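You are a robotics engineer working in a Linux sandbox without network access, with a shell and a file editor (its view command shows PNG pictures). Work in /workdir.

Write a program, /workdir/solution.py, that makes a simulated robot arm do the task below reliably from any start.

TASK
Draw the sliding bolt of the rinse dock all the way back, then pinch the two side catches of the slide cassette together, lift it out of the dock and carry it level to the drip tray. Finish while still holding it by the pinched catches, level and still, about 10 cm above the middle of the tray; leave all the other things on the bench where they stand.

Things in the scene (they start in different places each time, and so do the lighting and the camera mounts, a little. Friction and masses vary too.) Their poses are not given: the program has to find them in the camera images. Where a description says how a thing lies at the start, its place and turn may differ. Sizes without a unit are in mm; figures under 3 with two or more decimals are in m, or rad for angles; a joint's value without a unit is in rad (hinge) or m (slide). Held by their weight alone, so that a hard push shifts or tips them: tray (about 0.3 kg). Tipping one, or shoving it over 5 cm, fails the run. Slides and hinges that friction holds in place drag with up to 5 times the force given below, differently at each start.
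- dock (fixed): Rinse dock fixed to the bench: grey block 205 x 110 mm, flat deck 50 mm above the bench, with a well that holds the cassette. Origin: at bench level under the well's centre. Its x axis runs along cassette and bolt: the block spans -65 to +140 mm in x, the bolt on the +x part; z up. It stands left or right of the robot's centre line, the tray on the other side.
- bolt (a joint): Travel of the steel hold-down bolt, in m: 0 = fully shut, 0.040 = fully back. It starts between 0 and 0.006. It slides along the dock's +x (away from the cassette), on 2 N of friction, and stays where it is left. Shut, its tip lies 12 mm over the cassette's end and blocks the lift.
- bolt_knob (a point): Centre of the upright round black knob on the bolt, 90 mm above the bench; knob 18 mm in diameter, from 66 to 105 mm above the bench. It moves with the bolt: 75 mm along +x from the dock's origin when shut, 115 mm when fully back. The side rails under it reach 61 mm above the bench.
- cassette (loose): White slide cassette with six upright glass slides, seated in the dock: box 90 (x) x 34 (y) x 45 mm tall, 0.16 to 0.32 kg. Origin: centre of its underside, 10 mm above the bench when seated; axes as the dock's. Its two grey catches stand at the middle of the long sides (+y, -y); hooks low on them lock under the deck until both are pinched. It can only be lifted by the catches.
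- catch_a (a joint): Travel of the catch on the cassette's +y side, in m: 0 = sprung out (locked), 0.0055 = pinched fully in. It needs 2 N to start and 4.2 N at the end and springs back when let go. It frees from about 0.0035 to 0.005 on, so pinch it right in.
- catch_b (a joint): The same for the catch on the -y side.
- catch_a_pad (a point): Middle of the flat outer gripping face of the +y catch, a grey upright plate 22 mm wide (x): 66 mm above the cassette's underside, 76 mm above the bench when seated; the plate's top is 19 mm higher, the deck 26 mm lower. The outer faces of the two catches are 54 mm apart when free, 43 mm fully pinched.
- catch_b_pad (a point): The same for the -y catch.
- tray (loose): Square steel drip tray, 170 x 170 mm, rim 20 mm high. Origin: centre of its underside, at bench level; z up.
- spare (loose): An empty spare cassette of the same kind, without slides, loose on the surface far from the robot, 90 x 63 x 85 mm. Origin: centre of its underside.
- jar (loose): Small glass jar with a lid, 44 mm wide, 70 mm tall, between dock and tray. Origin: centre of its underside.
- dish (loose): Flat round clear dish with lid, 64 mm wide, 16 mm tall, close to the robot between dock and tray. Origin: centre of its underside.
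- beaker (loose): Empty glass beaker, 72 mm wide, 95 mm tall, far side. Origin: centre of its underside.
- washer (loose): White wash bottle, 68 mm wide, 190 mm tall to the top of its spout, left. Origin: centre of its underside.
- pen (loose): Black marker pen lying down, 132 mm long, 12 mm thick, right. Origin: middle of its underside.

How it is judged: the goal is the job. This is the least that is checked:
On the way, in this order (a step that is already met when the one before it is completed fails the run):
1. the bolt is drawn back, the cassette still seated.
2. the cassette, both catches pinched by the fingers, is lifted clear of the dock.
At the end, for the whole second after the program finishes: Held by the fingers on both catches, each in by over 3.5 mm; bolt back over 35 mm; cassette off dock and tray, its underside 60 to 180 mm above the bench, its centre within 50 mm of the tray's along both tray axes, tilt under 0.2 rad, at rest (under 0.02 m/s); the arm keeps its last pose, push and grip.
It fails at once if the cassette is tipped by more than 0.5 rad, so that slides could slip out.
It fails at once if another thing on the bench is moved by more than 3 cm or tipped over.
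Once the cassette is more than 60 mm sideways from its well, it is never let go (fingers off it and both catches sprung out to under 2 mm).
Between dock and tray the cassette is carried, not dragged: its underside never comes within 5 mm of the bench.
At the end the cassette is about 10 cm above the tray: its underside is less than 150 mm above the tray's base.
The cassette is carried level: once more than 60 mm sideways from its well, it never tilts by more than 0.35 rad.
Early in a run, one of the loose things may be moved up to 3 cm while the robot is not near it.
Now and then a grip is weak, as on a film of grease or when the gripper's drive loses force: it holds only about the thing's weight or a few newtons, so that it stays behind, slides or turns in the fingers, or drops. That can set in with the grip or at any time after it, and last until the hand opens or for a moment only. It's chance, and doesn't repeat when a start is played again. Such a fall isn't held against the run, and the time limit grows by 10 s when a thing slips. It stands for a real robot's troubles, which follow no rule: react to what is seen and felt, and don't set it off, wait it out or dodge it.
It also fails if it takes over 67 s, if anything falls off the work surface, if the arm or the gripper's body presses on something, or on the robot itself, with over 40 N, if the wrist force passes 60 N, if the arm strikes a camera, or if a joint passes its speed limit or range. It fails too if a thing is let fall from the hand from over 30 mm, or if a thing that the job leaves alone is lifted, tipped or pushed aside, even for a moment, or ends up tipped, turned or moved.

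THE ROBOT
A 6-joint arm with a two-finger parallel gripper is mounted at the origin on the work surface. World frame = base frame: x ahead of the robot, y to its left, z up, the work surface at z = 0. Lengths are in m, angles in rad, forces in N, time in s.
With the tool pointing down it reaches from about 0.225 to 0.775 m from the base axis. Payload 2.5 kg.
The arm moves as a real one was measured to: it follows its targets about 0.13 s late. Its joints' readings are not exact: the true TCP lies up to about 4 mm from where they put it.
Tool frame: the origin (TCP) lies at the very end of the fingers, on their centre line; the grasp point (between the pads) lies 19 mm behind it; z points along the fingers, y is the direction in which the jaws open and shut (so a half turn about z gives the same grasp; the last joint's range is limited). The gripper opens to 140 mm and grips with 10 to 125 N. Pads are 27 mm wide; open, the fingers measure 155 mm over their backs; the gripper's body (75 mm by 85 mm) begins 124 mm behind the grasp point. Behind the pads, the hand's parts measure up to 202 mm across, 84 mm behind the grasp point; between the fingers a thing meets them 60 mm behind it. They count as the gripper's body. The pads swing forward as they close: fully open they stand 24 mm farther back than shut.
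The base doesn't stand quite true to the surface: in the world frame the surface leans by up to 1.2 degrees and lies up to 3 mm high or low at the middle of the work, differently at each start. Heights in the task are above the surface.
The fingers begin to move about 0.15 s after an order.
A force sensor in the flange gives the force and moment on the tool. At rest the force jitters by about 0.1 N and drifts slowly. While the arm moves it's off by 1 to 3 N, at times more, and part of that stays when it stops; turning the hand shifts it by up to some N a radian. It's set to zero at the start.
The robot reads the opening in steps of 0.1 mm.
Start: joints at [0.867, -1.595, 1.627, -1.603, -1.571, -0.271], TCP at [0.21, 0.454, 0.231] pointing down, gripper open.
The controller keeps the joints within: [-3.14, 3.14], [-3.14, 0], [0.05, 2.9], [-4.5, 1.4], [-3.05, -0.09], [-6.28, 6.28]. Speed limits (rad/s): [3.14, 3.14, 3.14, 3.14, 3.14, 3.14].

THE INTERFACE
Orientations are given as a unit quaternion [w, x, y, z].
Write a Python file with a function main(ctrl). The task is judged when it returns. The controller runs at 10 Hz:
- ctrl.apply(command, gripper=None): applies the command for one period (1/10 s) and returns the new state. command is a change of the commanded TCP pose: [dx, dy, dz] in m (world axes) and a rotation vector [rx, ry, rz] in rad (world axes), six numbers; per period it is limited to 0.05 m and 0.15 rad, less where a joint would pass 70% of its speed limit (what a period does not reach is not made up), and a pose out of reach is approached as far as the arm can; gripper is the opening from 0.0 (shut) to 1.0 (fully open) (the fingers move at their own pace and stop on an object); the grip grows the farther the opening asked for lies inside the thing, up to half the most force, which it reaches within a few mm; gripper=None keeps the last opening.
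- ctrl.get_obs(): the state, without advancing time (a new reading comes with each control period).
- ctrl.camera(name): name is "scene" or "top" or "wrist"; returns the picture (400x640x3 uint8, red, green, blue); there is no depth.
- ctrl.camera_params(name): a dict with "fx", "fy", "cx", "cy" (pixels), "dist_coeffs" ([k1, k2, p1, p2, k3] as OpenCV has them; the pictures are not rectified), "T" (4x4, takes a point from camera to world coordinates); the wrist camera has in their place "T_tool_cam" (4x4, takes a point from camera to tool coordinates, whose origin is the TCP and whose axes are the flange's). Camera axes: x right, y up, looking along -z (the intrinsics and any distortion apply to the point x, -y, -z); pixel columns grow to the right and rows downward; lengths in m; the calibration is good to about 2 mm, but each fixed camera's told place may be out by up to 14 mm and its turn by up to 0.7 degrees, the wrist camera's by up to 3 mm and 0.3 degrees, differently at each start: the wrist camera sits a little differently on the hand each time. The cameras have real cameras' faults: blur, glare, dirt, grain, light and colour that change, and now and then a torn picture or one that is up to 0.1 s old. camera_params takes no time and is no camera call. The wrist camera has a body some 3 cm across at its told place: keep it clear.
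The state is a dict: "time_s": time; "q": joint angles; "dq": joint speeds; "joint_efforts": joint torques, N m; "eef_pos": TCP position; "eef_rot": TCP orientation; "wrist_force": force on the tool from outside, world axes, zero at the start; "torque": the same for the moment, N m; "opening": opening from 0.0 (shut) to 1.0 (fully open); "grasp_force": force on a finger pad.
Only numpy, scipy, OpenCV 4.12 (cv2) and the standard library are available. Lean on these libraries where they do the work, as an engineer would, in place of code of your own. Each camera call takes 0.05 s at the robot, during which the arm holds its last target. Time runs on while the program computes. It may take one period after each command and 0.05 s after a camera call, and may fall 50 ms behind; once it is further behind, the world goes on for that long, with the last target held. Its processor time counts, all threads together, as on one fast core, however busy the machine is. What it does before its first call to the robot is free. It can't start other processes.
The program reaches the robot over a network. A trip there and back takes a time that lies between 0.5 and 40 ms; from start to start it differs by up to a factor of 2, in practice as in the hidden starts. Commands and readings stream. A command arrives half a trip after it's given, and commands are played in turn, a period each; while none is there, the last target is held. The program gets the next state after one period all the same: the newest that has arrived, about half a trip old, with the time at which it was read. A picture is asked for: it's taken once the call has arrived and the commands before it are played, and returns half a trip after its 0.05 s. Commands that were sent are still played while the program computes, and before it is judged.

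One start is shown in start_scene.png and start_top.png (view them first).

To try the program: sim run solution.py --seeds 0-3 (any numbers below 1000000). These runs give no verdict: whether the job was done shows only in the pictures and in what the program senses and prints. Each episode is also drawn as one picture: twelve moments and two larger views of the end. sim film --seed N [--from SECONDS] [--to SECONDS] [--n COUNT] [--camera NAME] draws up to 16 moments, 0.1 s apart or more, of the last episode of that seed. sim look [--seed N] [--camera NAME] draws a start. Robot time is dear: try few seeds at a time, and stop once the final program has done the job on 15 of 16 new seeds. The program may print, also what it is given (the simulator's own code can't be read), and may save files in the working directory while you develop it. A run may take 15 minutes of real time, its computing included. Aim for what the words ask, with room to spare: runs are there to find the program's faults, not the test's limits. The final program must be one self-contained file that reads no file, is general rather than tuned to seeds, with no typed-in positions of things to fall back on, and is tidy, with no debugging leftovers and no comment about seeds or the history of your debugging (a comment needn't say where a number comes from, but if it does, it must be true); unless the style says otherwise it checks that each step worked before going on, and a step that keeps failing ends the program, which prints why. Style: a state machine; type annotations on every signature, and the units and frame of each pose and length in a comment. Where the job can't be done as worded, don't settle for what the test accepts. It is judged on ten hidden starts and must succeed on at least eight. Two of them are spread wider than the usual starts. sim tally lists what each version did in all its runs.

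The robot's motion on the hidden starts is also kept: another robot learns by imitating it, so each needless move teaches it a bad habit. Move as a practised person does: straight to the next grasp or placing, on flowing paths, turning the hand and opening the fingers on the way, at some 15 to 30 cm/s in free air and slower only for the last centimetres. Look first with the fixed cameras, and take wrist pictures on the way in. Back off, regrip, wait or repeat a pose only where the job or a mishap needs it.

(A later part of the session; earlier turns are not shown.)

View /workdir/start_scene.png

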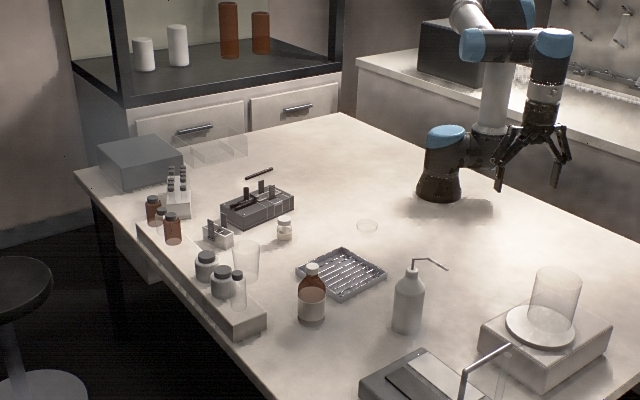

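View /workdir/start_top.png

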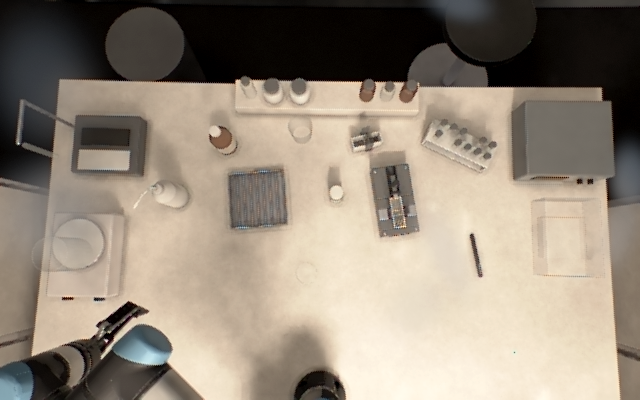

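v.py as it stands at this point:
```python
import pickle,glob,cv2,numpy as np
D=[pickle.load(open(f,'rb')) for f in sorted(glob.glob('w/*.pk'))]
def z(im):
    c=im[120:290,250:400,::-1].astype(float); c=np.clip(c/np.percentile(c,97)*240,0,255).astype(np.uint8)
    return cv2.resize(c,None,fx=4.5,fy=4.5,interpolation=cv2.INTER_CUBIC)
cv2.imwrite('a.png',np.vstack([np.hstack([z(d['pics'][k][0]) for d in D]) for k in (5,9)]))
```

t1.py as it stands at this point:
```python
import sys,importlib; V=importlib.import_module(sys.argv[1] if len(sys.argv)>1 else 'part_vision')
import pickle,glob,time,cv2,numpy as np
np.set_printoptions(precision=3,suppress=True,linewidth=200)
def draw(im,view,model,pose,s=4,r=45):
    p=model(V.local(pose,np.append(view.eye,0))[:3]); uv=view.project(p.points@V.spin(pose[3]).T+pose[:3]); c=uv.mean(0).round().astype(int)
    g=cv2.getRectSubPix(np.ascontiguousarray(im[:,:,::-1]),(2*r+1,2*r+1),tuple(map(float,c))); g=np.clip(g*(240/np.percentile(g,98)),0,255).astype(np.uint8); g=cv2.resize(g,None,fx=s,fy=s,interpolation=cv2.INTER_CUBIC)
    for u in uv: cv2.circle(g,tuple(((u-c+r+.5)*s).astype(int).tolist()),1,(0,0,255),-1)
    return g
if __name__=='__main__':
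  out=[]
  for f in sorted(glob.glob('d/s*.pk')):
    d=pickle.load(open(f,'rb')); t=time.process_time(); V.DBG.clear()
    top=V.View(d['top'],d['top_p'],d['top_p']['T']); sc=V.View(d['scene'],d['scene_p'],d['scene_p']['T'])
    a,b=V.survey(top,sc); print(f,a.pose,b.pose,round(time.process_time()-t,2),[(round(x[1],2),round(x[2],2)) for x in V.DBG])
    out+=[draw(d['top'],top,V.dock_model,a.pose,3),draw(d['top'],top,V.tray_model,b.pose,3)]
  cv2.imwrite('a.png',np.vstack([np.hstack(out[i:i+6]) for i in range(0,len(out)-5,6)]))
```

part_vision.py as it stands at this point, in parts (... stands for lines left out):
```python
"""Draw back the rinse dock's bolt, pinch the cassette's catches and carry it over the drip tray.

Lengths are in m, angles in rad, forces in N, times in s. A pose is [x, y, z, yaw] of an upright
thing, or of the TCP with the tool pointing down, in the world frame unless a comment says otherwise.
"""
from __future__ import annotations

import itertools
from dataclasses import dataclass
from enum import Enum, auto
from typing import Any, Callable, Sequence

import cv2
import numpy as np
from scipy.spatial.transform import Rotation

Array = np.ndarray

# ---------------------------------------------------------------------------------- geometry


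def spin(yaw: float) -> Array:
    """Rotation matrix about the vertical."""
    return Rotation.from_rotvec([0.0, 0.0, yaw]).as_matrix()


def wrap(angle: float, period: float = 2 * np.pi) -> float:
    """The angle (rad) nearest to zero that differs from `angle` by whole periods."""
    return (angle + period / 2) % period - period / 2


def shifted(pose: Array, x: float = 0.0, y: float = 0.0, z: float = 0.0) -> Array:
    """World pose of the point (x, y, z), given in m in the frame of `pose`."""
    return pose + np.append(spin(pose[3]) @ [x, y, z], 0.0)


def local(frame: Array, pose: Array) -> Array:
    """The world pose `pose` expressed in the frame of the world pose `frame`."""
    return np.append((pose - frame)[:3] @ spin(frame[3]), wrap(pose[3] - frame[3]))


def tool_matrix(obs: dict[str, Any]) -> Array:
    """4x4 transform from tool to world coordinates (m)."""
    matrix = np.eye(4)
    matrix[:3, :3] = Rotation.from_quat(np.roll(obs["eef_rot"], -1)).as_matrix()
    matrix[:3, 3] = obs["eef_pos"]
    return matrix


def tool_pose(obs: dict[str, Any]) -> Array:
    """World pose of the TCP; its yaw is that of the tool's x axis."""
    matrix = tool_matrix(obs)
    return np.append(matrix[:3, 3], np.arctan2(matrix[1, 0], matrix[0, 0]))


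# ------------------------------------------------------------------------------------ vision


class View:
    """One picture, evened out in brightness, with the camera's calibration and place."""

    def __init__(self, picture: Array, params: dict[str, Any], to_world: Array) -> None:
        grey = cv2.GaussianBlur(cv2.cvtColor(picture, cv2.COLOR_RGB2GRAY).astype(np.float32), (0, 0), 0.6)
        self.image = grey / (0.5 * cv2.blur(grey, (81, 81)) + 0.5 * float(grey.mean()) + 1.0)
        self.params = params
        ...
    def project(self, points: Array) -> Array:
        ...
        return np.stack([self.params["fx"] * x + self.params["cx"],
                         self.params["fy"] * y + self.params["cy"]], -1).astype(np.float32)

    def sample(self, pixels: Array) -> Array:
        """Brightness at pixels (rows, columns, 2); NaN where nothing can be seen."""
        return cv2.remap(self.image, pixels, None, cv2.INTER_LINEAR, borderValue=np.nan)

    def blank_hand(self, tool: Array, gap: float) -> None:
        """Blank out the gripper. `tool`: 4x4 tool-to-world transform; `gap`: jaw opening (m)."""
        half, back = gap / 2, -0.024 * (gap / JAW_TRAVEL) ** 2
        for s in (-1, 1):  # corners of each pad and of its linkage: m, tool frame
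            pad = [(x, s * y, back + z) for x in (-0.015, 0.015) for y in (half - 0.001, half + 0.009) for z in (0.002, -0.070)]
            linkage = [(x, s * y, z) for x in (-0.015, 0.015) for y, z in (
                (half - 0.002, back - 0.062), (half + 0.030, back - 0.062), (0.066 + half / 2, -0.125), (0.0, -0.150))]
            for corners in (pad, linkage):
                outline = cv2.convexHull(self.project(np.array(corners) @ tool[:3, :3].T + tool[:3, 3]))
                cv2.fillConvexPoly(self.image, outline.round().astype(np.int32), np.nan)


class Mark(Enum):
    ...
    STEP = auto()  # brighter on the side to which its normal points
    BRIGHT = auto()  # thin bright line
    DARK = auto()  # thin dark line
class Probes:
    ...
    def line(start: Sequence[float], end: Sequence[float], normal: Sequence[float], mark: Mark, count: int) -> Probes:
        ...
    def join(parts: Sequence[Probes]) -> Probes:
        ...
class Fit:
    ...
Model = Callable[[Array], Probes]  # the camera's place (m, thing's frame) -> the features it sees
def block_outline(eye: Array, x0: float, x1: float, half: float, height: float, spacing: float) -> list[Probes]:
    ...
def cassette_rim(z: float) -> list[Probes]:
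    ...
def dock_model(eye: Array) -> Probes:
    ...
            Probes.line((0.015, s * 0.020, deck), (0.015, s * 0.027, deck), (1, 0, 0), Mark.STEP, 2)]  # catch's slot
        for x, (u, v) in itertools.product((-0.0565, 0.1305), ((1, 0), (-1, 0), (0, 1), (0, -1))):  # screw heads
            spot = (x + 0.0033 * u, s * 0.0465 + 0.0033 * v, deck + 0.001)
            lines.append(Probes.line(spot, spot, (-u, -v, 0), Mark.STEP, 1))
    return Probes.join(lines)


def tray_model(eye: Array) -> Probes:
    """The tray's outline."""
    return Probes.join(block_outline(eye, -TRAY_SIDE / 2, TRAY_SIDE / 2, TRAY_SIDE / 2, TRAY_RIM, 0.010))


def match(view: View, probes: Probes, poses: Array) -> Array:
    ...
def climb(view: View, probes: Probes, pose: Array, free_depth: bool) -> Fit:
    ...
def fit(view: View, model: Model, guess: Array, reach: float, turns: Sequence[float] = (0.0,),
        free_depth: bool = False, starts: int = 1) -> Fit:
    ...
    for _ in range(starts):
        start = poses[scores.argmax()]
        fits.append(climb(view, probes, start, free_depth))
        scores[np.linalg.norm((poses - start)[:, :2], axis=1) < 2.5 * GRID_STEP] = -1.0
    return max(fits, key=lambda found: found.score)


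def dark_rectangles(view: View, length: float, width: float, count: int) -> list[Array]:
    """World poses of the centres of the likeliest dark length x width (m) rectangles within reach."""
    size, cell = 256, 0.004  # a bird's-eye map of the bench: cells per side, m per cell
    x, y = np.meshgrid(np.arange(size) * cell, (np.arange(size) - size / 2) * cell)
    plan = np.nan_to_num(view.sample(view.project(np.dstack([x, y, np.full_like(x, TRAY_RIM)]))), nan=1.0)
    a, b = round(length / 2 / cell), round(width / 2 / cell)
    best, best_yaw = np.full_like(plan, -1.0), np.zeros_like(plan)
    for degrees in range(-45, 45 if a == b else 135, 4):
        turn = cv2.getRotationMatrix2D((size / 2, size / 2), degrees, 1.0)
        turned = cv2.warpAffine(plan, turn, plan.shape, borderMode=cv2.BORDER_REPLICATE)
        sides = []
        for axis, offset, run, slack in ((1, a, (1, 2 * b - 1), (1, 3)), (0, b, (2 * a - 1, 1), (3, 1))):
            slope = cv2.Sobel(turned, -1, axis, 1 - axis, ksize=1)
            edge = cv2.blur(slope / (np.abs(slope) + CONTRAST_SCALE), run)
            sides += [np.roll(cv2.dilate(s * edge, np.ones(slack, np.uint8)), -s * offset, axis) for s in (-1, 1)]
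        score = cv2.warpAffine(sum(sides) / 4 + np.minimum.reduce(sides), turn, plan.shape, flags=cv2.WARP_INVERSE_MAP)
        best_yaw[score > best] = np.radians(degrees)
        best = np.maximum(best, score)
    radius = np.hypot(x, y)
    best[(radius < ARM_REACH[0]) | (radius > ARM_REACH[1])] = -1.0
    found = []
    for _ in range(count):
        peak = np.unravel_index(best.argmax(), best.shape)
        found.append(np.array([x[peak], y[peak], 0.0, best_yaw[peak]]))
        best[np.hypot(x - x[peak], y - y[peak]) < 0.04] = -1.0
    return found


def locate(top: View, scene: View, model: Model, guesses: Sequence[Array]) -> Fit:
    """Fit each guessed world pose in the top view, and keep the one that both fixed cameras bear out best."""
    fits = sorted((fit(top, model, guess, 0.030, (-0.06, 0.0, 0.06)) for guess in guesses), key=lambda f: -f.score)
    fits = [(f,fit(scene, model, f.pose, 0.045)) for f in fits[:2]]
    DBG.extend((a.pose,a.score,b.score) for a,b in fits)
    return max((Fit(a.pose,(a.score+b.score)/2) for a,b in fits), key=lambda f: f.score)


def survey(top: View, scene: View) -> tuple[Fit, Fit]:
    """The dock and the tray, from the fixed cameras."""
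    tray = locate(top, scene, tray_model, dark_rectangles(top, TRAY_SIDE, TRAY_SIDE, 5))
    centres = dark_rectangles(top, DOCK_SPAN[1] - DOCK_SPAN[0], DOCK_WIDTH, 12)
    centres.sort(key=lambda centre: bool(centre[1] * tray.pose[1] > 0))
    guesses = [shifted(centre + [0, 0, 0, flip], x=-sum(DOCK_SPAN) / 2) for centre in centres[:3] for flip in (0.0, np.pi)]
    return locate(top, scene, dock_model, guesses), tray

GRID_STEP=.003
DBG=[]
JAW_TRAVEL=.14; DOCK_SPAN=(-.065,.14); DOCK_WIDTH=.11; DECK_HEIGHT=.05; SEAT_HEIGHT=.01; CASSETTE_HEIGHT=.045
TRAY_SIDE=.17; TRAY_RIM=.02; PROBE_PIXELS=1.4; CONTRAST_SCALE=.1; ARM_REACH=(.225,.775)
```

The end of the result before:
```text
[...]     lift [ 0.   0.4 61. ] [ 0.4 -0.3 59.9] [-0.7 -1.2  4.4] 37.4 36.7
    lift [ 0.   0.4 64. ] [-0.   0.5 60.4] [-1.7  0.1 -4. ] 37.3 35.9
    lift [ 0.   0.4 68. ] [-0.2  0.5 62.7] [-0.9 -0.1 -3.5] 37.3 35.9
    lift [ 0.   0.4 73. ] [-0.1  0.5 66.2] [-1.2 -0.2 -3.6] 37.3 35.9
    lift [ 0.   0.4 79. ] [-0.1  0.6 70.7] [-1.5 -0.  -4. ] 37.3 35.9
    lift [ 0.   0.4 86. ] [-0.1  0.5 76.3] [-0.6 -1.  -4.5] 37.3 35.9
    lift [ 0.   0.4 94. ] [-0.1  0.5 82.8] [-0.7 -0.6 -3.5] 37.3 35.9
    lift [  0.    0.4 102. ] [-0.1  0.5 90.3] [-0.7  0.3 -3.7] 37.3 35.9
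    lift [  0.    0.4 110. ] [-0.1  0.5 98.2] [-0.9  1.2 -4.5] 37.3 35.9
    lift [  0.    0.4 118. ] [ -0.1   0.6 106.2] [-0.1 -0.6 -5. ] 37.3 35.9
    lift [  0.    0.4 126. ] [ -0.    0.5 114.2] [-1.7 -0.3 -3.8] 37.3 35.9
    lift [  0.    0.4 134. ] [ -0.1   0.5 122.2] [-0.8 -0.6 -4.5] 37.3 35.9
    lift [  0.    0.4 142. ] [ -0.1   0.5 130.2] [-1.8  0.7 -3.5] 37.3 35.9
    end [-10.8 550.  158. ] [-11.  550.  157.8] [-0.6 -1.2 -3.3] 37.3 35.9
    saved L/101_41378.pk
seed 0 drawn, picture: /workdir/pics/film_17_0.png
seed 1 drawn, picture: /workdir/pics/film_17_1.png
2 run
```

```bash
cd /workdir; cat > v.py <<'E'
import pickle,glob,cv2,numpy as np
D=[pickle.load(open(f,'rb')) for f in sorted(glob.glob('L/*.pk'))]
def z(im):
    c=im[120:300,270:410,::-1].astype(float); c=np.clip(c/np.percentile(c,97)*240,0,255).astype(np.uint8)
    return cv2.resize(c,None,fx=3.5,fy=3.5,interpolation=cv2.INTER_CUBIC)
W=[[p[1] for p in d['pics'] if p[0]=='wrist'] for d in D]
print(len(W[0]))
cv2.imwrite('a.png',np.vstack([np.hstack([z(w[k]) for k in (4,5,8,9)]) for w in W]))
T=[[p[1] for p in d['pics'] if p[0]=='top'] for d in D]
cv2.imwrite('b.png',np.vstack([np.hstack([w[8],w[9],t[1]])[:,:,::-1] for w,t in zip(W,T)]))
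E
python3 v.py
```

View /workdir/a.png

View /workdir/b.png

```text
10
```

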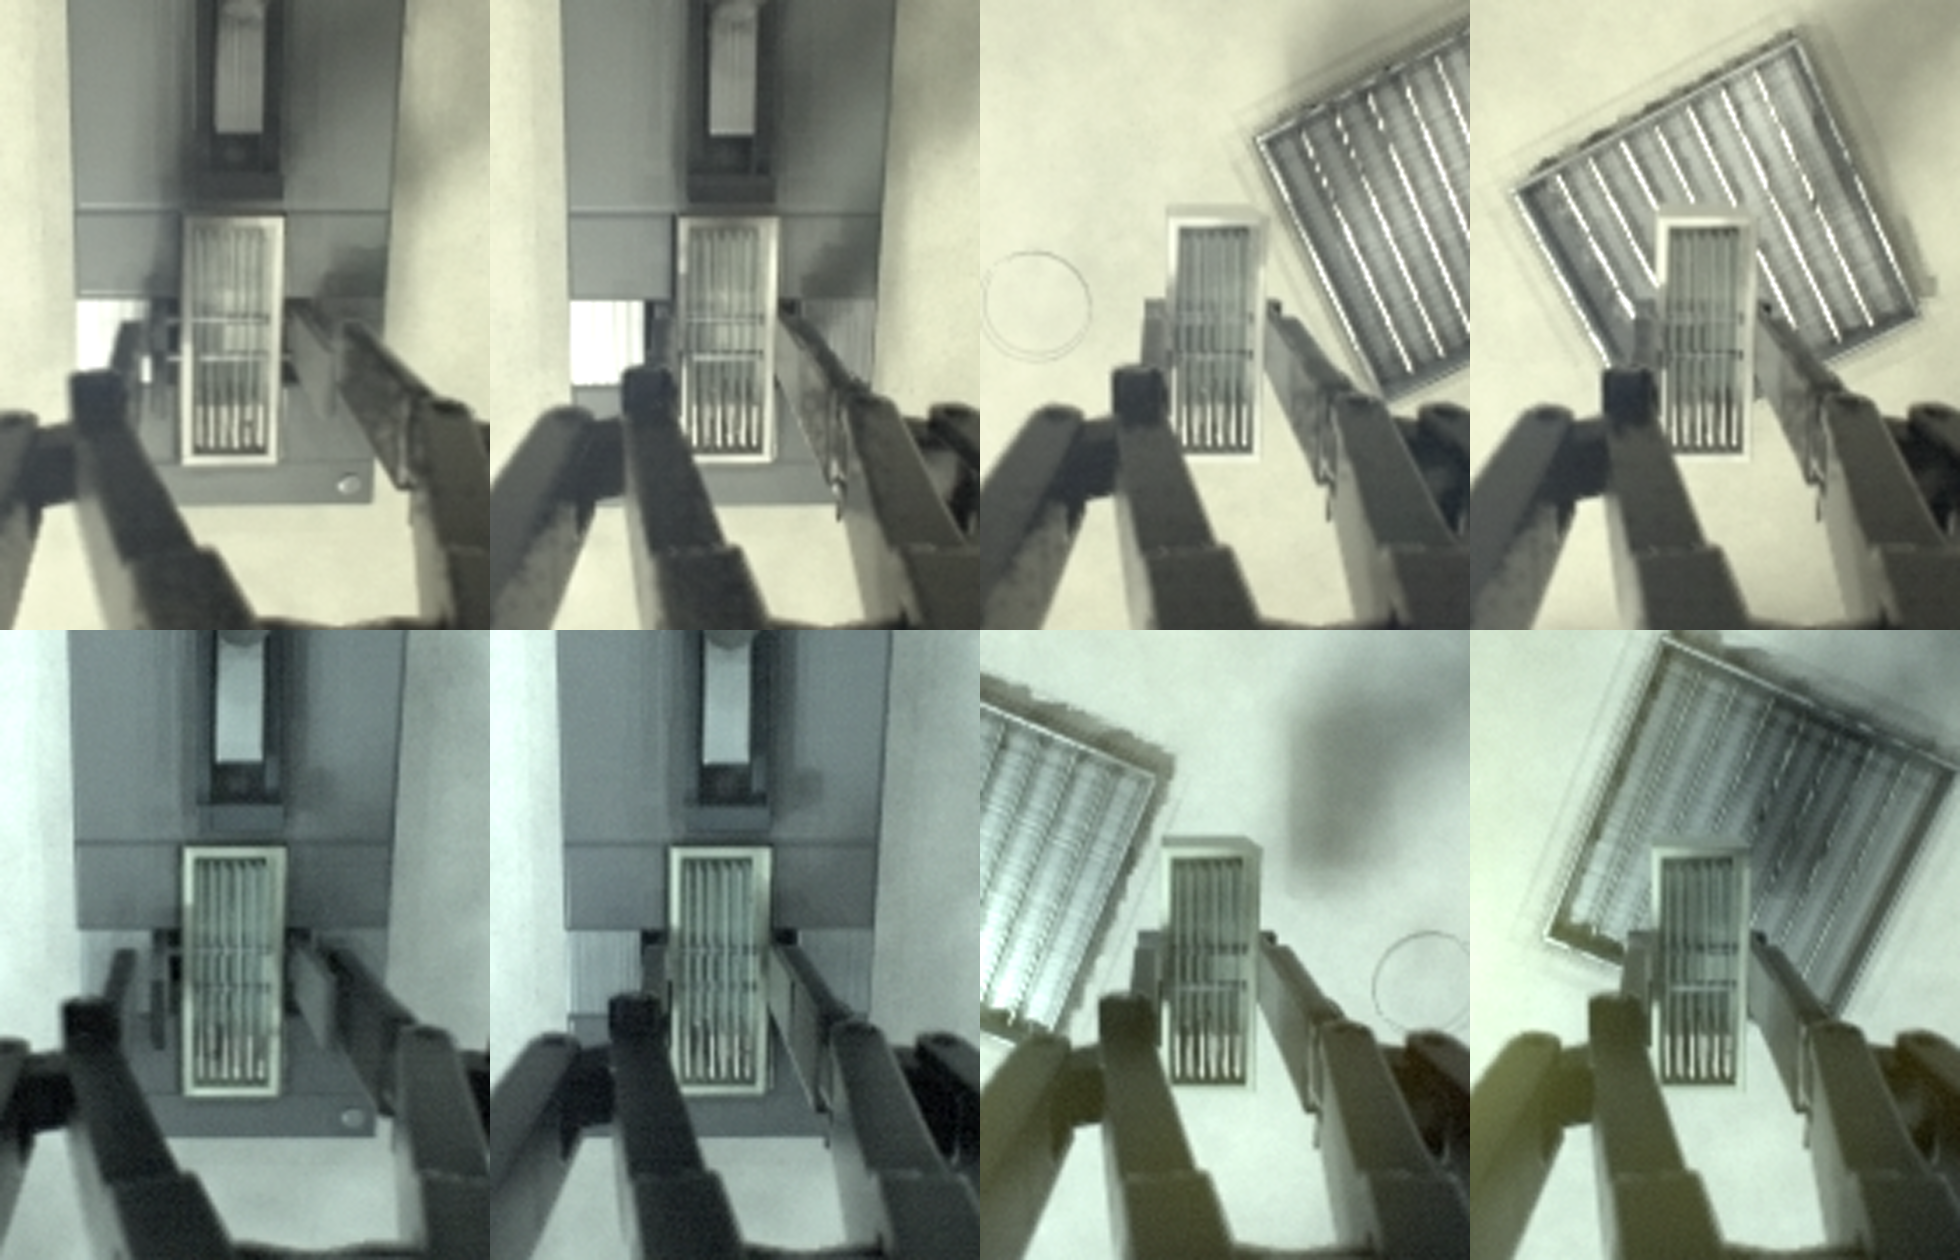

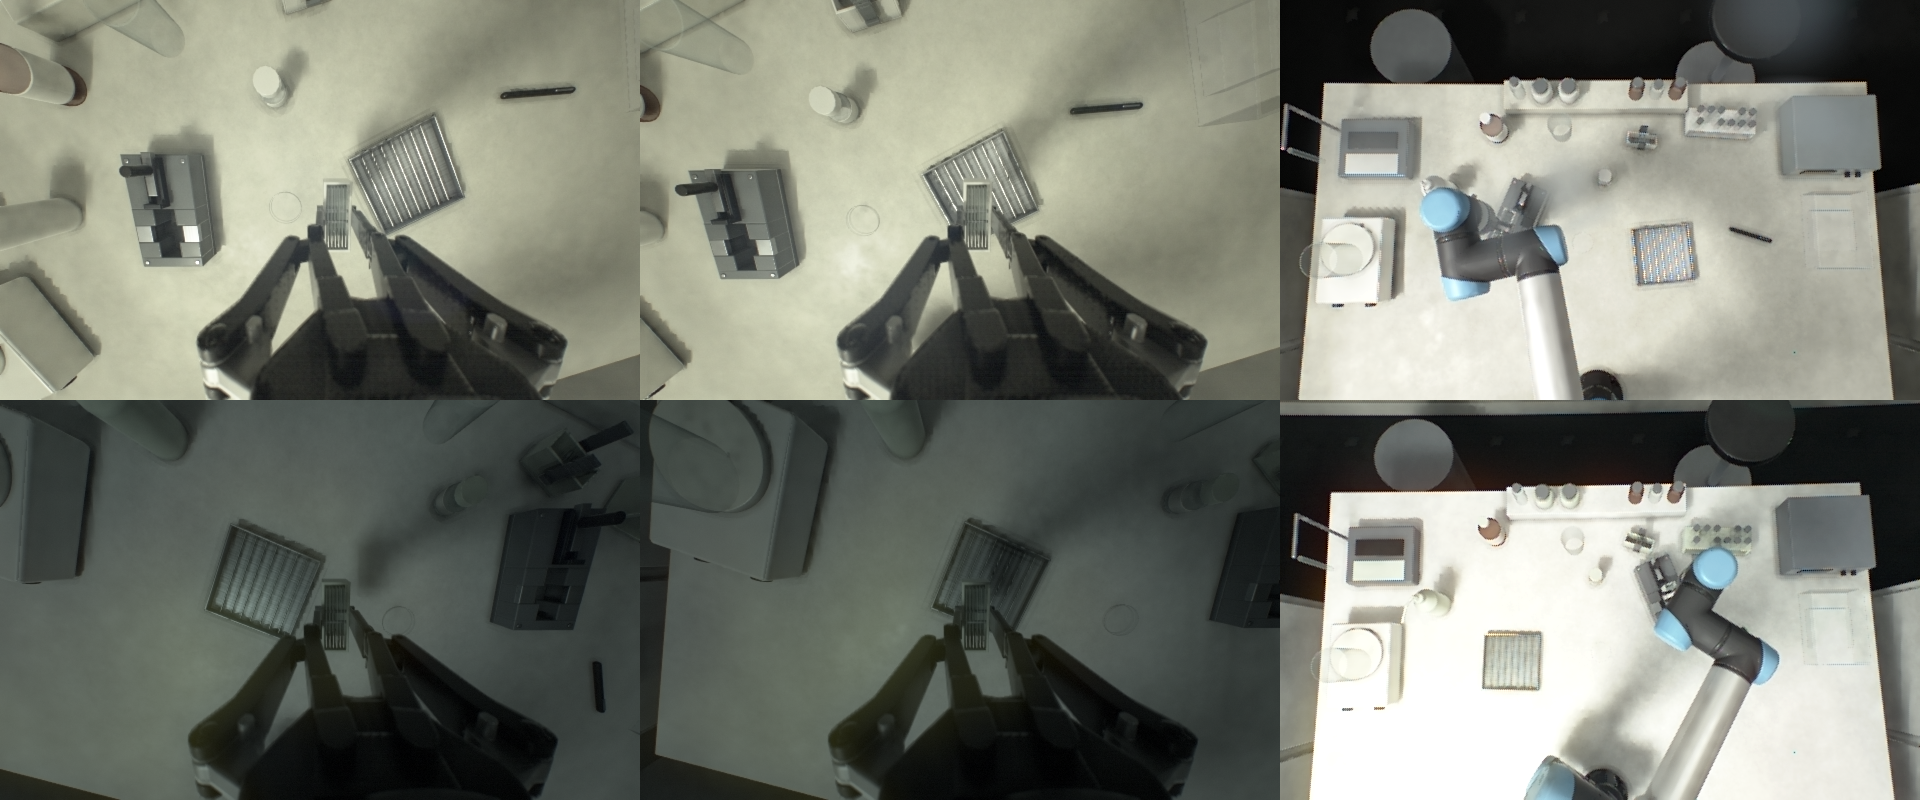

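```bash
cd /workdir; cat > t3.py <<'E'
from t1 import *
from part_vision import *
def cm(eye):
    z=.045;x,y=.0420,.0140
    return Probes.join(cassette_rim(z)+[l for s in(-1,1) for l in (Probes.line((-x,s*y,z),(x,s*y,z),(0,s,0),Mark.STEP,12),Probes.line((s*x,-y,z),(s*x,y,z),(s,0,0),Mark.STEP,10))])
out=[];np.set_printoptions(precision=1)
for f in sorted(glob.glob('L/*.pk')):
    d=pickle.load(open(f,'rb')); par=d['par']['wrist']
    for k,(n,im,o0,o1,_) in enumerate([p for p in d['pics'] if p[0]=='wrist']):
        if k<4: continue
        T=tool_matrix(o1); v=View(im,par,T@par['T_tool_cam']); tp=tool_pose(o1); t=time.process_time()
        r=fit(v,cm,shifted(tp,z=-.05),.006,(0,),True,2); t=time.process_time()-t
        print(k,local(tp,r.pose)*1e3,round(r.score,2),round(t,3)); out.append(draw(im,v,cm,r.pose,3,50))
        if k>=8:
            v.blank_hand(T,.04); r=fit(v,tray_model,np.array([*tool_pose(d['log'][-1][2])[:2],0,.09 if '100' in f else -.013]),.054,(-.05,0,.05),False,2); print('  tray',r.pose*1e3,r.score)
cv2.imwrite('a.png',np.vstack([np.hstack(out[:6]),np.hstack(out[6:12])]))
E
python3 t3.py
```

View /workdir/a.png

```text
4 [ -0.6   0.7 -51.2  -4. ] 0.64 0.008
5 [ -1.2  -1.6 -54.8  16. ] 0.55 0.007
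6 [ -0.9  -1.5 -53.6  20. ] 0.58 0.007
7 [ -0.9  -1.5 -53.6  20. ] 0.57 0.006
8 [ -1.   -1.1 -53.6  16. ] 0.52 0.01
  tray [ 416.5 -194.3    0.    90. ] 0.7189094668529072
9 [ -1.   -1.1 -53.6  20. ] 0.57 0.006
  tray [ 416.5 -204.1    0.   102. ] 0.6589859150074147
4 [ -1.1   0.2 -51.2   4. ] 0.68 0.006
5 [ -1.2  -7.1 -53.6  12. ] 0.38 0.008
6 [ -0.8   1.4 -51.2   8. ] 0.52 0.009
7 [ -0.8   1.4 -51.2  12. ] 0.57 0.006
8 [  6.8   1.8 -53.6   8. ] 0.35 0.005
  tray [392.3 269.3   0.  -39. ] 0.49605773667157704
9 [ -0.8   1.4 -51.2   4. ] 0.58 0.005
  tray [401.5 273.5   0.  -29. ] 0.6613252874006305
```

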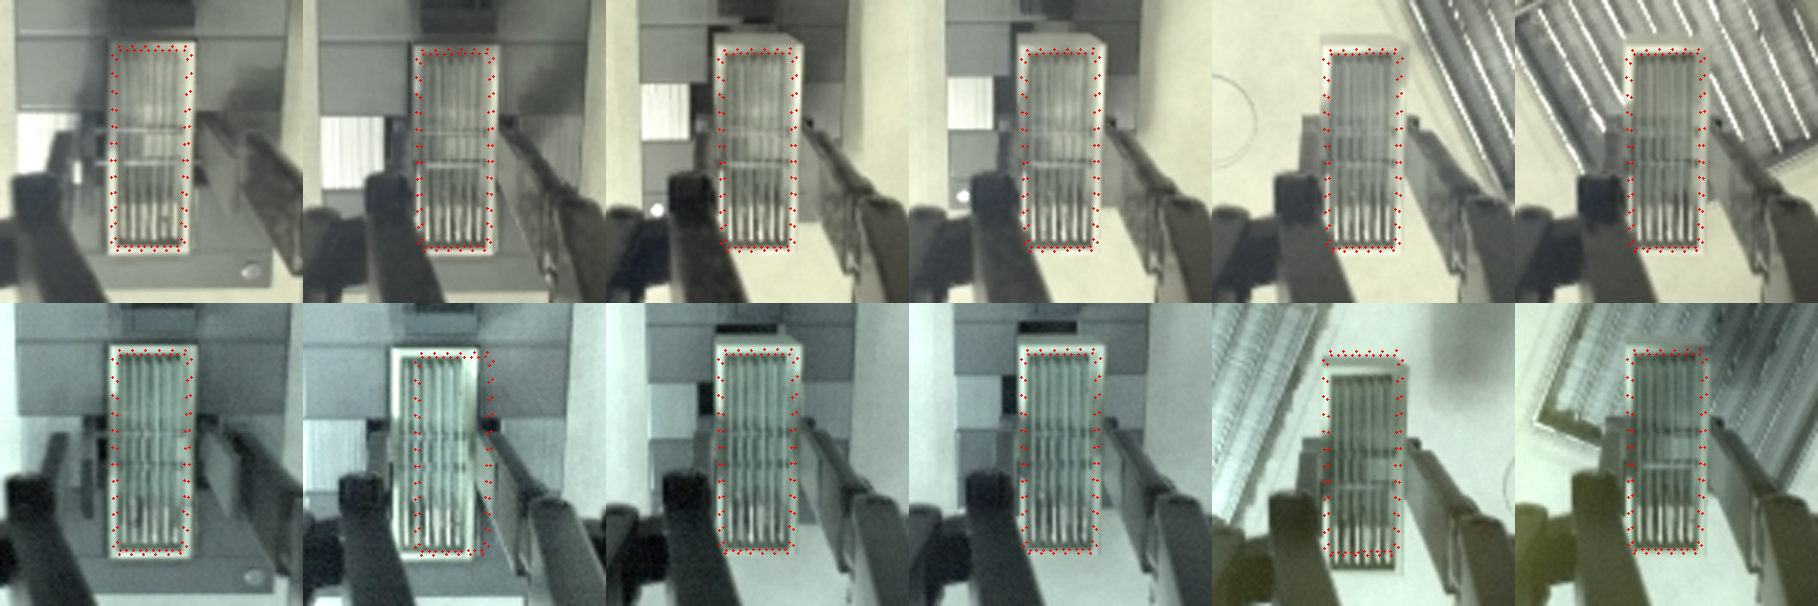

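```bash
cd /workdir; python3 - <<'E'
s=open('part_vision.py').read()
s=s[:s.index("GRID_STEP=.003")].rstrip()+"\n"
s=s.replace('''Array = np.ndarray
''','''Array = np.ndarray

# The things (m). Heights are above the bench; x is along the dock, from the centre of its well.
DOCK_SPAN = (-0.065, 0.140)
DOCK_WIDTH = 0.110
DECK_HEIGHT = 0.050
SEAT_HEIGHT = 0.010  # the seated cassette's underside
CASSETTE_HEIGHT = 0.045
TRAY_SIDE = 0.170
TRAY_RIM = 0.020

# The robot.
PERIOD = 0.1  # s
ARM_REACH = (0.225, 0.775)  # m from the base axis
JAW_TRAVEL = 0.140  # m
PICTURE_AGE = 0.052  # s from a picture's exposure to the reading that follows the camera call

# Vision.
PROBE_PIXELS = 1.4  # how far to each side of a feature its contrast is read
CONTRAST_SCALE = 0.1  # relative contrast that earns half a vote
MIN_MATCH = 0.3  # a thing that matches worse than this is not seen
DEPTH_BIAS = 0.003  # m by which the wrist camera's fit puts the dock too high, measured by touch

# TCP places in the dock's frame (m).
ENTRY_X = 0.038  # between the catches and the knob
STOP_X = 0.0935  # the shut fingers against the knob of the fully drawn bolt
HOVER_Z = 0.140  # clear of the knob
PUSH_Z = 0.082  # beside the knob, above the rails
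GRIP_RISE = 0.049  # TCP above the underside of the gripped cassette
CARRY_HEIGHT = 0.108  # underside of the carried cassette above the bench

# Jaw openings (m) and grip.
STRADDLE_GAP = 0.072
TOUCH_GAP = 0.057  # just clear of the free catches
SQUEEZE_GAP = 0.035  # asked for when pinching
PINCHED_GAP = 0.045  # any wider and the catches are not right in
FIRM_GRIP = 15.0  # N on a pad
SLIP_LIMIT = 0.008  # m that the cassette may shift in the fingers

CRUISE = 0.27  # m/s
BUMP = 20.0  # N of unexpected force at which a move stops
MAX_TRIES = 4  # times that one state may be entered
''')
a=s.index("def fit("); b=s.index("def dark_rect")
s=s[:a]+'''def fit(view: View, model: Model, guess: Array, reach: float, step: float = 0.003, turns: Sequence[float] = (0.0,),
        heights: Sequence[float] = (), starts: int = 1) -> Fit:
    """Fit a model near a guessed world pose: refine the best `starts` separate places of a grid.

    The grid spans +-`reach` by `step` (m), the yaw offsets `turns` (rad) and the height offsets
    `heights` (m). Without `heights`, the guessed height is taken as known.
    """
    probes = model(local(guess, np.append(view.eye, 0.0))[:3])
    shifts = np.arange(-round(reach / step), round(reach / step) + 1) * step
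    poses = guess + np.stack(np.meshgrid(shifts, shifts, heights or [0.0], turns), -1).reshape(-1, 4)
    scores = match(view, probes, poses)
    fits = []
    for _ in range(starts):
        start = poses[scores.argmax()]
        fits.append(climb(view, probes, start, free_depth=bool(heights)))
        scores[np.linalg.norm((poses - start)[:, :2], axis=1) < 2.5 * step] = -1.0
    return max(fits, key=lambda found: found.score)


'''+s[b:]
a=s.index("    fits = sorted((fit(top"); b=s.index("def survey")
s=s[:a]+'''    fits = sorted((fit(top, model, guess, 0.030, turns=(-0.06, 0.0, 0.06)) for guess in guesses), key=lambda f: -f.score)
    return max(fits[:2], key=lambda f: 2 * f.score + fit(scene, model, f.pose, 0.045).score)


'''+s[b:]
s=s.replace("def survey(","def find_dock_and_tray(")
s=s.replace('''def tray_model''','''def cassette_model(eye: Array) -> Probes:
    """The cassette's rim and the darker slides inside it."""
    x, y, z = 0.042, 0.014, CASSETTE_HEIGHT
    return Probes.join(cassette_rim(z) + [line for s in (-1, 1) for line in (
        Probes.line((-x, s * y, z), (x, s * y, z), (0, s, 0), Mark.STEP, 12),
        Probes.line((s * x, -y, z), (s * x, y, z), (s, 0, 0), Mark.STEP, 10))])


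def tray_model''')
s+='''

# ------------------------------------------------------------------------------------ motion


class Arm:
    """Plays a plan of TCP steps. Strokes that are added to the plan overlap, so that they blend."""

    def __init__(self, ctrl: Any) -> None:
        self.ctrl = ctrl
        self.obs = ctrl.get_obs()
        self.target = tool_pose(self.obs)  # world pose last commanded
        self.plan = np.zeros((0, 4))  # change of that pose in each coming period
        self.last_step = np.zeros(4)
        self.gap_order = self.gap  # m
        self.force_zero = np.zeros(3)  # N, world axes

    @property
    def pose(self) -> Array:
        """World pose of the TCP as read."""
        return tool_pose(self.obs)

    @property
    def goal(self) -> Array:
        """World pose at which the plan ends."""
        return self.target + self.plan.sum(axis=0)

    @property
    def time_left(self) -> float:
        """Until the plan ends (s)."""
        return len(self.plan) * PERIOD

    @property
    def gap(self) -> float:
        """Jaw opening as read (m)."""
        return self.obs["opening"] * JAW_TRAVEL

    @property
    def force(self) -> Array:
        """Force on the tool since the last tare (N, world axes)."""
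        return self.obs["wrist_force"] - self.force_zero

    def tare(self) -> None:
        self.force_zero = np.array(self.obs["wrist_force"])

    def aim(self, goal: Array, seconds: float, delay: float = 0.0, ramp: float = 0.6) -> None:
        """Add a smooth stroke, `delay` s from now, after which the plan ends at the world pose `goal`."""
        change = goal - self.goal
        change[3] = wrap(change[3])
        first, count = max(round(delay / PERIOD), 0), max(round(seconds / PERIOD), 1)
        times = (np.arange(count) + 0.5) * PERIOD
        speeds = np.sin(np.pi / 2 * np.minimum(np.minimum(times, times[::-1]) / min(ramp, seconds / 2), 1.0)) ** 1.5
        self.plan = np.vstack([self.plan, np.zeros((max(first + count - len(self.plan), 0), 4))])
        self.plan[first:first + count] += np.outer(speeds / speeds.sum(), change)

    def travel(self, goal: Array, delay: float = 0.0) -> None:
        """Aim at the world pose `goal` at cruising speed."""
        change = goal - self.goal
        self.aim(goal, max(np.linalg.norm(change[:3]) / CRUISE, abs(wrap(change[3])) / 1.0) + 0.55, delay)

    def brake(self) -> None:
        """Replace the plan by a quick, smooth stop."""
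        self.plan = np.outer([0.6, 0.25], self.last_step)

    def halt(self) -> None:
        """Drop the plan."""
        self.plan = self.plan[:0]

    def tick(self, extra: Sequence[float] = (0.0, 0.0, 0.0)) -> None:
        """Play one period of the plan, plus an `extra` shift (m, world axes)."""
        step = self.plan[:1].sum(axis=0) + [*extra, 0.0]
        self.plan, self.last_step, self.target = self.plan[1:], step, self.target + step
        self.obs = self.ctrl.apply([*step[:3], 0.0, 0.0, step[3]], self.gap_order / JAW_TRAVEL)

    def play(self, seconds: float, trouble: Callable[[], bool] = bool) -> bool:
        """Play the plan for so long (s); False as soon as `trouble` reports something."""
        for _ in range(round(seconds / PERIOD)):
            self.tick()
            if trouble():
                return False
        return True

    def bumped(self) -> bool:
        return bool(np.linalg.norm(self.force) > BUMP)

    def fixed_view(self, name: str) -> View:
        params = self.ctrl.camera_params(name)
        return View(self.ctrl.camera(name), params, params["T"])

    def wrist_view(self) -> WristView:
        """A wrist picture, with the hand's pose at its exposure interpolated between two readings."""
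        before = self.ctrl.get_obs()
        picture = self.ctrl.camera("wrist")
        self.obs = self.ctrl.get_obs()
        share = max(1 - PICTURE_AGE / max(self.obs["time_s"] - before["time_s"], 1e-3), 0.0)
        tool = (1 - share) * tool_matrix(before) + share * tool_matrix(self.obs)
        return WristView(picture, self.ctrl.camera_params("wrist"), tool, self.gap)


# ------------------------------------------------------------------------------------- the job


class State(Enum):
    SURVEY = auto()
    REACH = auto()
    DRAW_BOLT = auto()
    STRADDLE = auto()
    PINCH = auto()
    LIFT = auto()
    CARRY = auto()
    HOLD = auto()
    RESEAT = auto()
    DONE = auto()


class Job:
    """The state machine. Each state is a method that does its step, checks it and returns the next state."""

    def __init__(self, ctrl: Any) -> None:
        self.arm = Arm(ctrl)
        self.dock = np.zeros(4)  # world pose
        self.tray = np.zeros(4)  # world pose
        self.cassette = np.zeros(4)  # world pose at which it stood before the grip
        self.in_hand = np.zeros(4)  # its pose when gripped, in the frame of the TCP's pose
        self.problem = ""

    def run(self) -> None:
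        state, visits = State.SURVEY, dict.fromkeys(State, 0)
        while state is not State.DONE:
            visits[state] += 1
            if visits[state] > MAX_TRIES:
                print(f"Giving up after {MAX_TRIES} tries at {state.name}: {self.problem}.")
                return
            state = getattr(self, state.name.lower())()
        print("Done: the cassette is held level over the tray.")

    def setback(self, problem: str, remedy: State) -> State:
        self.problem = problem
        print(f"{self.arm.obs['time_s']:.1f} s: {problem}; next: {remedy.name}.")
        return remedy

    def sight_dock(self, view: WristView, reach: float) -> bool:
        """Update the dock's pose from a wrist view, searching within `reach` (m); False if it is not seen."""
        lift = np.array([0.0, 0.0, DEPTH_BIAS, 0.0])
        found = fit(view.without_hand(), dock_model, self.dock + lift, reach, turns=(-0.035, 0.0, 0.035), heights=(0.0,), starts=3)
        dbg('dock', local(self.dock, found.pose - lift) * 1e3, found.score)
        if found.score > MIN_MATCH:
            self.dock = found.pose - lift
        return found.score > MIN_MATCH

    def sight_cassette_in_hand(self, view: WristView) -> Fit:
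        """The held cassette's pose in the frame of the TCP's pose."""
        found = fit(view, cassette_model, shifted(view.hand, z=-GRIP_RISE), 0.0075, 0.0015,
                    heights=(0.0, -0.008, -0.016, -0.024, -0.032), starts=2)
        dbg('hand', local(view.hand, found.pose) * 1e3, found.score, self.arm.gap*1e3, self.arm.obs['grasp_force'])
        return Fit(local(view.hand, found.pose), found.score)

    def grip_slack(self) -> bool:
        return self.arm.obs["grasp_force"] < FIRM_GRIP or self.arm.gap > PINCHED_GAP

    def survey(self) -> State:
        """Find the dock and the tray with the fixed cameras."""
        dock, tray = find_dock_and_tray(self.arm.fixed_view("top"), self.arm.fixed_view("scene"))
        dbg('survey', dock, tray)
        if dock.score < MIN_MATCH or tray.score < 0.7 * MIN_MATCH:
            return self.setback("the fixed cameras do not show the dock and the tray clearly", State.SURVEY)
        self.dock, self.tray = dock.pose, tray.pose
        return State.REACH

    def reach(self) -> State:
        """Bring the shut fingers down between the catches and the knob, guided by the wrist camera."""
        arm = self.arm
        arm.gap_order = 0.0
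        above = shifted(self.dock, x=ENTRY_X, z=HOVER_Z)
        arm.travel(np.array([above[0], above[1], max(arm.goal[2], above[2]), above[3]]))
        arm.aim(above, 1.1, delay=arm.time_left - 1.0)
        arm.play(arm.time_left - 1.0)
        for pause in (0.5, 0.0):
            seen = self.sight_dock(arm.wrist_view(), 0.048)
            arm.aim(shifted(self.dock, x=ENTRY_X, z=HOVER_Z), max(arm.time_left - 0.2, 0.5))
            arm.play(pause)
        if not seen:
            arm.play(arm.time_left)
            return self.setback("the wrist camera does not show the dock", State.REACH)
        arm.aim(shifted(self.dock, x=ENTRY_X, z=PUSH_Z), 0.9, delay=0.1)
        arm.play(0.5)
        self.sight_dock(arm.wrist_view(), 0.021)
        arm.aim(shifted(self.dock, x=ENTRY_X, z=PUSH_Z), 0.4)
        arm.tare()
        if not arm.play(arm.time_left - 0.2, arm.bumped):
            arm.halt()
            arm.aim(shifted(arm.target, z=HOVER_Z - PUSH_Z), 0.7)
            arm.play(arm.time_left)
            return self.setback("the fingers met something on the way down to the knob", State.REACH)
        return State.DRAW_BOLT

    def draw_bolt(self) -> State:
        """Slide the knob back with the side of the shut fingers until the bolt's stop is felt."""
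        arm = self.arm
        along = spin(self.dock[3])[:, 0]
        arm.aim(shifted(self.dock, x=STOP_X - 0.010, z=PUSH_Z), 0.8)
        arm.play(0.2)
        arm.tare()
        arm.aim(shifted(self.dock, x=STOP_X + 0.012, z=PUSH_Z), 1.8, delay=0.2, ramp=0.1)
        pushes: list[float] = []
        stopped = False
        while len(arm.plan) and not stopped:
            arm.tick()
            push = -arm.force @ along
            if local(self.dock, arm.pose)[0] > STOP_X - 0.028:
                pushes.append(push)
            stopped = arm.bumped() or (len(pushes) > 3 and push > np.median(pushes) + 5.0)
        arm.halt()
        short = STOP_X - local(self.dock, arm.pose)[0]
        dbg('bolt', short * 1e3, np.array(pushes))
        if stopped and abs(short) < 0.006:
            self.cassette = shifted(self.dock, z=SEAT_HEIGHT)
            return State.STRADDLE
        arm.aim(shifted(self.dock, x=ENTRY_X, z=PUSH_Z), 0.7)
        arm.aim(shifted(self.dock, x=ENTRY_X, z=HOVER_Z), 0.7, delay=0.3)
        arm.play(arm.time_left + 0.2)
        return self.setback("the bolt's stop was not felt where it should be", State.REACH)

    def straddle(self) -> State:
        """Open the fingers and slide them back and down, to either side of the catches."""
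        arm = self.arm
        arm.gap_order = STRADDLE_GAP
        arm.aim(shifted(self.dock, z=PUSH_Z), 0.9)
        arm.aim(shifted(self.cassette, z=GRIP_RISE), 0.6, delay=0.4)
        arm.play(0.4)
        if not arm.play(arm.time_left, arm.bumped):
            arm.halt()
            arm.aim(shifted(arm.target, z=HOVER_Z - PUSH_Z), 0.7)
            arm.play(arm.time_left)
            return self.setback("the fingers met something beside the catches", State.REACH)
        self.sight_dock(arm.wrist_view(), 0.009)
        self.cassette = shifted(self.dock, z=SEAT_HEIGHT)
        arm.aim(shifted(self.cassette, z=GRIP_RISE), 0.2)
        return State.PINCH

    def pinch(self) -> State:
        """Squeeze the catches right in, giving way to any force so that the hand centres itself."""
        arm = self.arm
        arm.gap_order = TOUCH_GAP
        arm.play(0.2)
        arm.tare()
        for gap in [*np.linspace(TOUCH_GAP, SQUEEZE_GAP, 7)[1:], SQUEEZE_GAP, SQUEEZE_GAP]:
            arm.gap_order = gap
            arm.tick(extra=4e-5 * (arm.force - np.clip(arm.force, -1.0, 1.0)))
            dbg('  p', arm.force @ spin(self.dock[3]), arm.gap * 1e3, arm.obs['grasp_force']) if gap < .036 else 0
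        if self.grip_slack():
            arm.gap_order = STRADDLE_GAP
            arm.aim(shifted(self.cassette, z=GRIP_RISE), 0.4)
            arm.play(0.4)
            return self.setback("the catches are not firmly pinched", State.PINCH)
        self.in_hand = self.sight_cassette_in_hand(arm.wrist_view()).pose
        return State.LIFT

    def lift(self) -> State:
        """Ease the cassette off its seat, raise it straight up, and see that it comes along."""
        arm = self.arm
        arm.aim(shifted(arm.goal, z=0.008), 0.6)
        arm.aim(np.array([*arm.goal[:2], CARRY_HEIGHT + GRIP_RISE, arm.goal[3]]), 1.1, delay=0.3)
        arm.play(0.9)
        self.sight_cassette_in_hand(arm.wrist_view())
        return State.CARRY

    def over_tray(self) -> Array:
        """World pose of the TCP with the cassette over the tray's middle."""
        return np.array([*self.tray[:2], CARRY_HEIGHT + GRIP_RISE, self.arm.goal[3]])

    def carry(self) -> State:
        """Carry the cassette to the tray, watching the grip and refreshing the tray's place on the way."""
        arm = self.arm
        arm.travel(self.over_tray(), delay=0.1)
        for time_left in (1.2, 0.4):
            arm.play(arm.time_left - time_left)
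            view = arm.wrist_view()
            self.sight_cassette_in_hand(view)
            found = fit(view.without_hand(), tray_model, self.tray, 0.060, 0.004, turns=(-0.06, 0.0, 0.06), starts=2)
            dbg('tray', (found.pose - self.tray) * 1e3, found.score)
            if found.score > MIN_MATCH:
                self.tray = found.pose
                arm.aim(self.over_tray(), max(time_left, 0.5))
        arm.play(arm.time_left)
        return State.HOLD

    def hold(self) -> State:
        """Let the arm come to rest and check the grip a last time."""
        self.arm.play(0.3)
        self.sight_cassette_in_hand(self.arm.wrist_view())
        return State.DONE


def main(ctrl: Any) -> None:
    Job(ctrl).run()
'''
a=s.index("    def blank_hand"); b=s.index("        half, back")
s=s[:a]+'''
class WristView(View):
    """A view from the hand. `tool`: 4x4 tool-to-world transform (m); `gap`: jaw opening (m)."""

    def __init__(self, picture: Array, params: dict[str, Any], tool: Array, gap: float) -> None:
        super().__init__(picture, params, tool @ params["T_tool_cam"])
        self.tool, self.gap = tool, gap
        self.hand = upright_pose(tool)  # world pose of the TCP

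    def without_hand(self) -> View:
        """A copy in which the fingers are blanked out."""
        view = copy.copy(self)
        view.image = self.image.copy()
'''+s[b:]
s=s.replace("half, back = gap / 2, -0.024 * (gap / JAW","half, back = self.gap / 2, -0.024 * (self.gap / JAW").replace("@ tool[:3, :3].T + tool[:3, 3]","@ self.tool[:3, :3].T + self.tool[:3, 3]").replace("cv2.fillConvexPoly(self.image, outline.round().astype(np.int32), np.nan)","cv2.fillConvexPoly(view.image, outline.round().astype(np.int32), np.nan)\n        return view")
s=s.replace("import itertools","import copy\nimport itertools")
a=s.index("def tool_pose"); b=s.index("    return np.append(matrix[:3, 3]")
s=s[:a]+'''def upright_pose(matrix: Array) -> Array:
    """World pose of a 4x4 tool-to-world transform; its yaw is that of the tool's x axis."""
'''+s[b:]
s=s.replace("tool_pose(self.obs)","upright_pose(tool_matrix(self.obs))")
open('work.py','w').write(s)
E
cat > tail.py <<'E'
np.set_printoptions(precision=2,suppress=True,linewidth=200)
_c=None
def dbg(*a): print('%.1f'%_c.get_obs()['time_s'],*[round(float(x),2) if isinstance(x,(float,np.floating)) else x for x in a])
_main=main
def main(c):
    global _c
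    _c=c=Rec(c)
    try: _main(c); c.apply([0]*6); [c.apply([0]*6) for _ in range(0)]
    finally: c.save()
E
cat work.py rec.py tail.py > dev.py; sim run dev.py --seeds 2-5
```

```text
seed 2: ran (12.49 s, 0.34 s of it while the program computed)
  peaks (forces smoothed over 0.04 s; joint_speed as a share of its limit): {'wrist_N': 17.67, 'joint_speed': 0.17}
  printed:
    0.4 survey Fit(pose=array([ 0.6 ,  0.21,  0.  , -0.34]), score=0.5046609655603186) Fit(pose=array([ 0.49, -0.24,  0.  , -0.15]), score=0.7797317504882812)
    2.0 dock [-12.49  -6.9    3.6   12.  ] 0.51
    2.6 dock [-0.37 -0.66 -1.2   4.  ] 0.49
    3.2 dock [-0.01 -0.06  1.2  -4.  ] 0.48
    5.0 bolt -1.01 [2.51 3.92 1.63 1.79 3.31 2.49 2.26 1.99 2.21 9.05]
    6.1 dock [ 0.13  0.1  -2.4   0.  ] 0.6
    6.9   p [-3.54 -0.49 17.85] 40.24 21.51
    7.0   p [-3.29 -1.57 18.05] 37.28 41.49
    7.1   p [0.17 0.79 6.85] 36.71 44.45
    7.2 hand [ -1.33  -1.58 -51.4   20.  ] 0.53 36.59 44.02
    8.1 hand [ -1.39  -1.62 -50.2   16.  ] 0.49 36.59 43.5
    9.3 hand [ -0.46  -1.03 -47.8   12.  ] 0.4 36.59 43.49
    9.3 tray [  6.4  12.4   0.  -28. ] 0.7
    10.2 hand [ -1.62  -0.95 -50.2   12.  ] 0.44 36.59 43.49
    10.2 tray [  1.6  -4.    0.  -16. ] 0.58
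    11.1 hand [ -1.62  -0.95 -50.2   12.  ] 0.49 36.59 43.49
    Done: the cassette is held level over the tray.
    saved L/103_40740.pk
seed 3: ran (12.96 s, 0.27 s of it while the program computed)
  peaks (forces smoothed over 0.04 s; joint_speed as a share of its limit): {'wrist_N': 25.02, 'joint_speed': 0.24}
  printed:
    0.4 survey Fit(pose=array([ 0.47, -0.24,  0.  ,  0.07]), score=0.47122113116375813) Fit(pose=array([ 0.51,  0.18,  0.  , -0.15]), score=0.535059928894043)
    2.9 dock [  4.03  10.58  -2.4  -12.  ] 0.53
    3.5 dock [ 0.03 -0.28  2.4   0.  ] 0.46
    4.0 dock [-0.14 -2.6   0.   15.  ] 0.48
    5.5 bolt 3.27 [ 4.83  2.09  2.58  2.7   2.4   3.49 13.86]
    6.6 dock [-0.49  0.53 -3.6  -4.  ] 0.6
    7.4   p [-2.82  1.9  17.44] 40.13 21.15
    7.5   p [-2.98  2.1  20.48] 37.28 40.83
    7.6   p [ 1.51 -0.77  6.2 ] 36.59 43.06
    7.7 hand [ -2.12  -0.98 -52.6    8.  ] 0.53 36.59 42.45
    8.7 hand [ -1.78  -0.49 -51.4    8.  ] 0.56 36.59 42.01
    9.8 hand [ -1.8   -0.89 -51.4    4.  ] 0.4 36.59 41.99
    9.8 tray [30.4 -2.   0.  24. ] 0.62
    10.7 hand [ -1.74  -0.86 -51.     8.  ] 0.5 36.59 41.99
    10.7 tray [ -6.    7.2   0.  -44. ] 0.65
    11.5 hand [ -1.87  -0.85 -51.     0.  ] 0.54 36.59 41.99
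    Done: the cassette is held level over the tray.
    saved L/102_39919.pk
seed 4: ran (12.57 s, 0.45 s of it while the program computed)
  peaks (forces smoothed over 0.04 s; joint_speed as a share of its limit): {'wrist_N': 26.7, 'joint_speed': 0.2}
  printed:
    0.4 survey Fit(pose=array([ 0.53,  0.28,  0.  , -0.34]), score=0.5120755480481433) Fit(pose=array([ 0.47, -0.24,  0.  , -0.16]), score=0.7475925894344554)
    1.7 dock [ 13.82   1.63 -12.     0.  ] 0.46
    2.4 dock [-3.75  2.96  8.4   4.  ] 0.58
    2.9 dock [-2.45 -0.92  1.2   8.  ] 0.56
    4.7 bolt 0.06 [ 7.89  7.14  6.6   6.35  6.63  6.91  7.21 10.63 18.9 ]
    5.8 dock [0.69 0.21 1.2  0.  ] 0.71
    6.6   p [-2.38 -2.53 12.91] 40.24 21.8
    6.7   p [-3.54 -2.8  16.21] 37.28 42.64
    6.8   p [1.23 0.56 7.14] 36.71 45.79
    6.9 hand [ -0.4  -1.3 -49.    8. ] 0.54 36.71 45.35
    7.9 hand [ -3.68  -1.66 -74.2   12.  ] 0.47 36.59 44.79
    9.4 hand [ -2.09  -6.63 -66.2    0.  ] 0.35 36.59 44.77
    9.4 tray [ 23.6 -16.4   0.   40. ] 0.74
    10.3 hand [  4.68  -2.72 -83.4    4.  ] 0.4 36.59 44.77
    10.3 tray [ 5.6 -6.4  0.   0. ] 0.55
    11.1 hand [ -4.13  -1.83 -73.     4.  ] 0.45 36.59 44.77
    Done: the cassette is held level over the tray.
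    saved L/105_41055.pk
seed 5: ran (13.14 s, 0.35 s of it while the program computed)
  peaks (forces smoothed over 0.04 s; joint_speed as a share of its limit): {'wrist_N': 33.97, 'joint_speed': 0.22}
  printed:
    0.4 survey Fit(pose=array([ 0.56, -0.23,  0.  , -0.18]), score=0.5518112182617188) Fit(pose=array([ 0.53,  0.16,  0.  , -0.19]), score=0.7613726784201229)
    3.2 dock [12.04 -3.2  -8.4   4.  ] 0.62
    3.8 dock [-0.39 -0.07  2.4   0.  ] 0.59
    4.3 dock [-0.29 -0.46 -2.4  12.  ] 0.56
    5.8 bolt 3.92 [ 6.56  6.62  5.99  6.84 10.6  21.37]
    6.9 dock [-1.32  0.59  0.   -8.  ] 0.73
    7.7   p [-4.28  3.08 18.03] 40.24 22.72
    7.8   p [-4.85  3.26 18.56] 37.28 42.99
    7.9   p [0.62 1.46 6.94] 36.71 45.94
    8.0 hand [ -0.83  -1.67 -49.    12.  ] 0.59 36.71 45.45
    9.0 hand [ -1.22  -1.74 -49.    16.  ] 0.55 36.71 44.88
    10.0 hand [ -0.96  -1.25 -47.8   20.  ] 0.42 36.71 44.85
    10.0 tray [-17.6  12.    0.    8. ] 0.7
    10.8 hand [ -0.96  -1.25 -47.8   20.  ] 0.39 36.71 44.86
    10.8 tray [ -2.8 -24.8   0.    0. ] 0.7
    11.7 hand [ -0.5   -1.58 -47.8    8.  ] 0.47 36.71 44.86
    Done: the cassette is held level over the tray.
    saved L/104_40790.pk
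seed 2 drawn, picture: /workdir/pics/film_21_2.png
seed 3 drawn, picture: /workdir/pics/film_21_3.png
seed 4 drawn, picture: /workdir/pics/film_21_4.png
seed 5 drawn, picture: /workdir/pics/film_21_5.png
4 run
```

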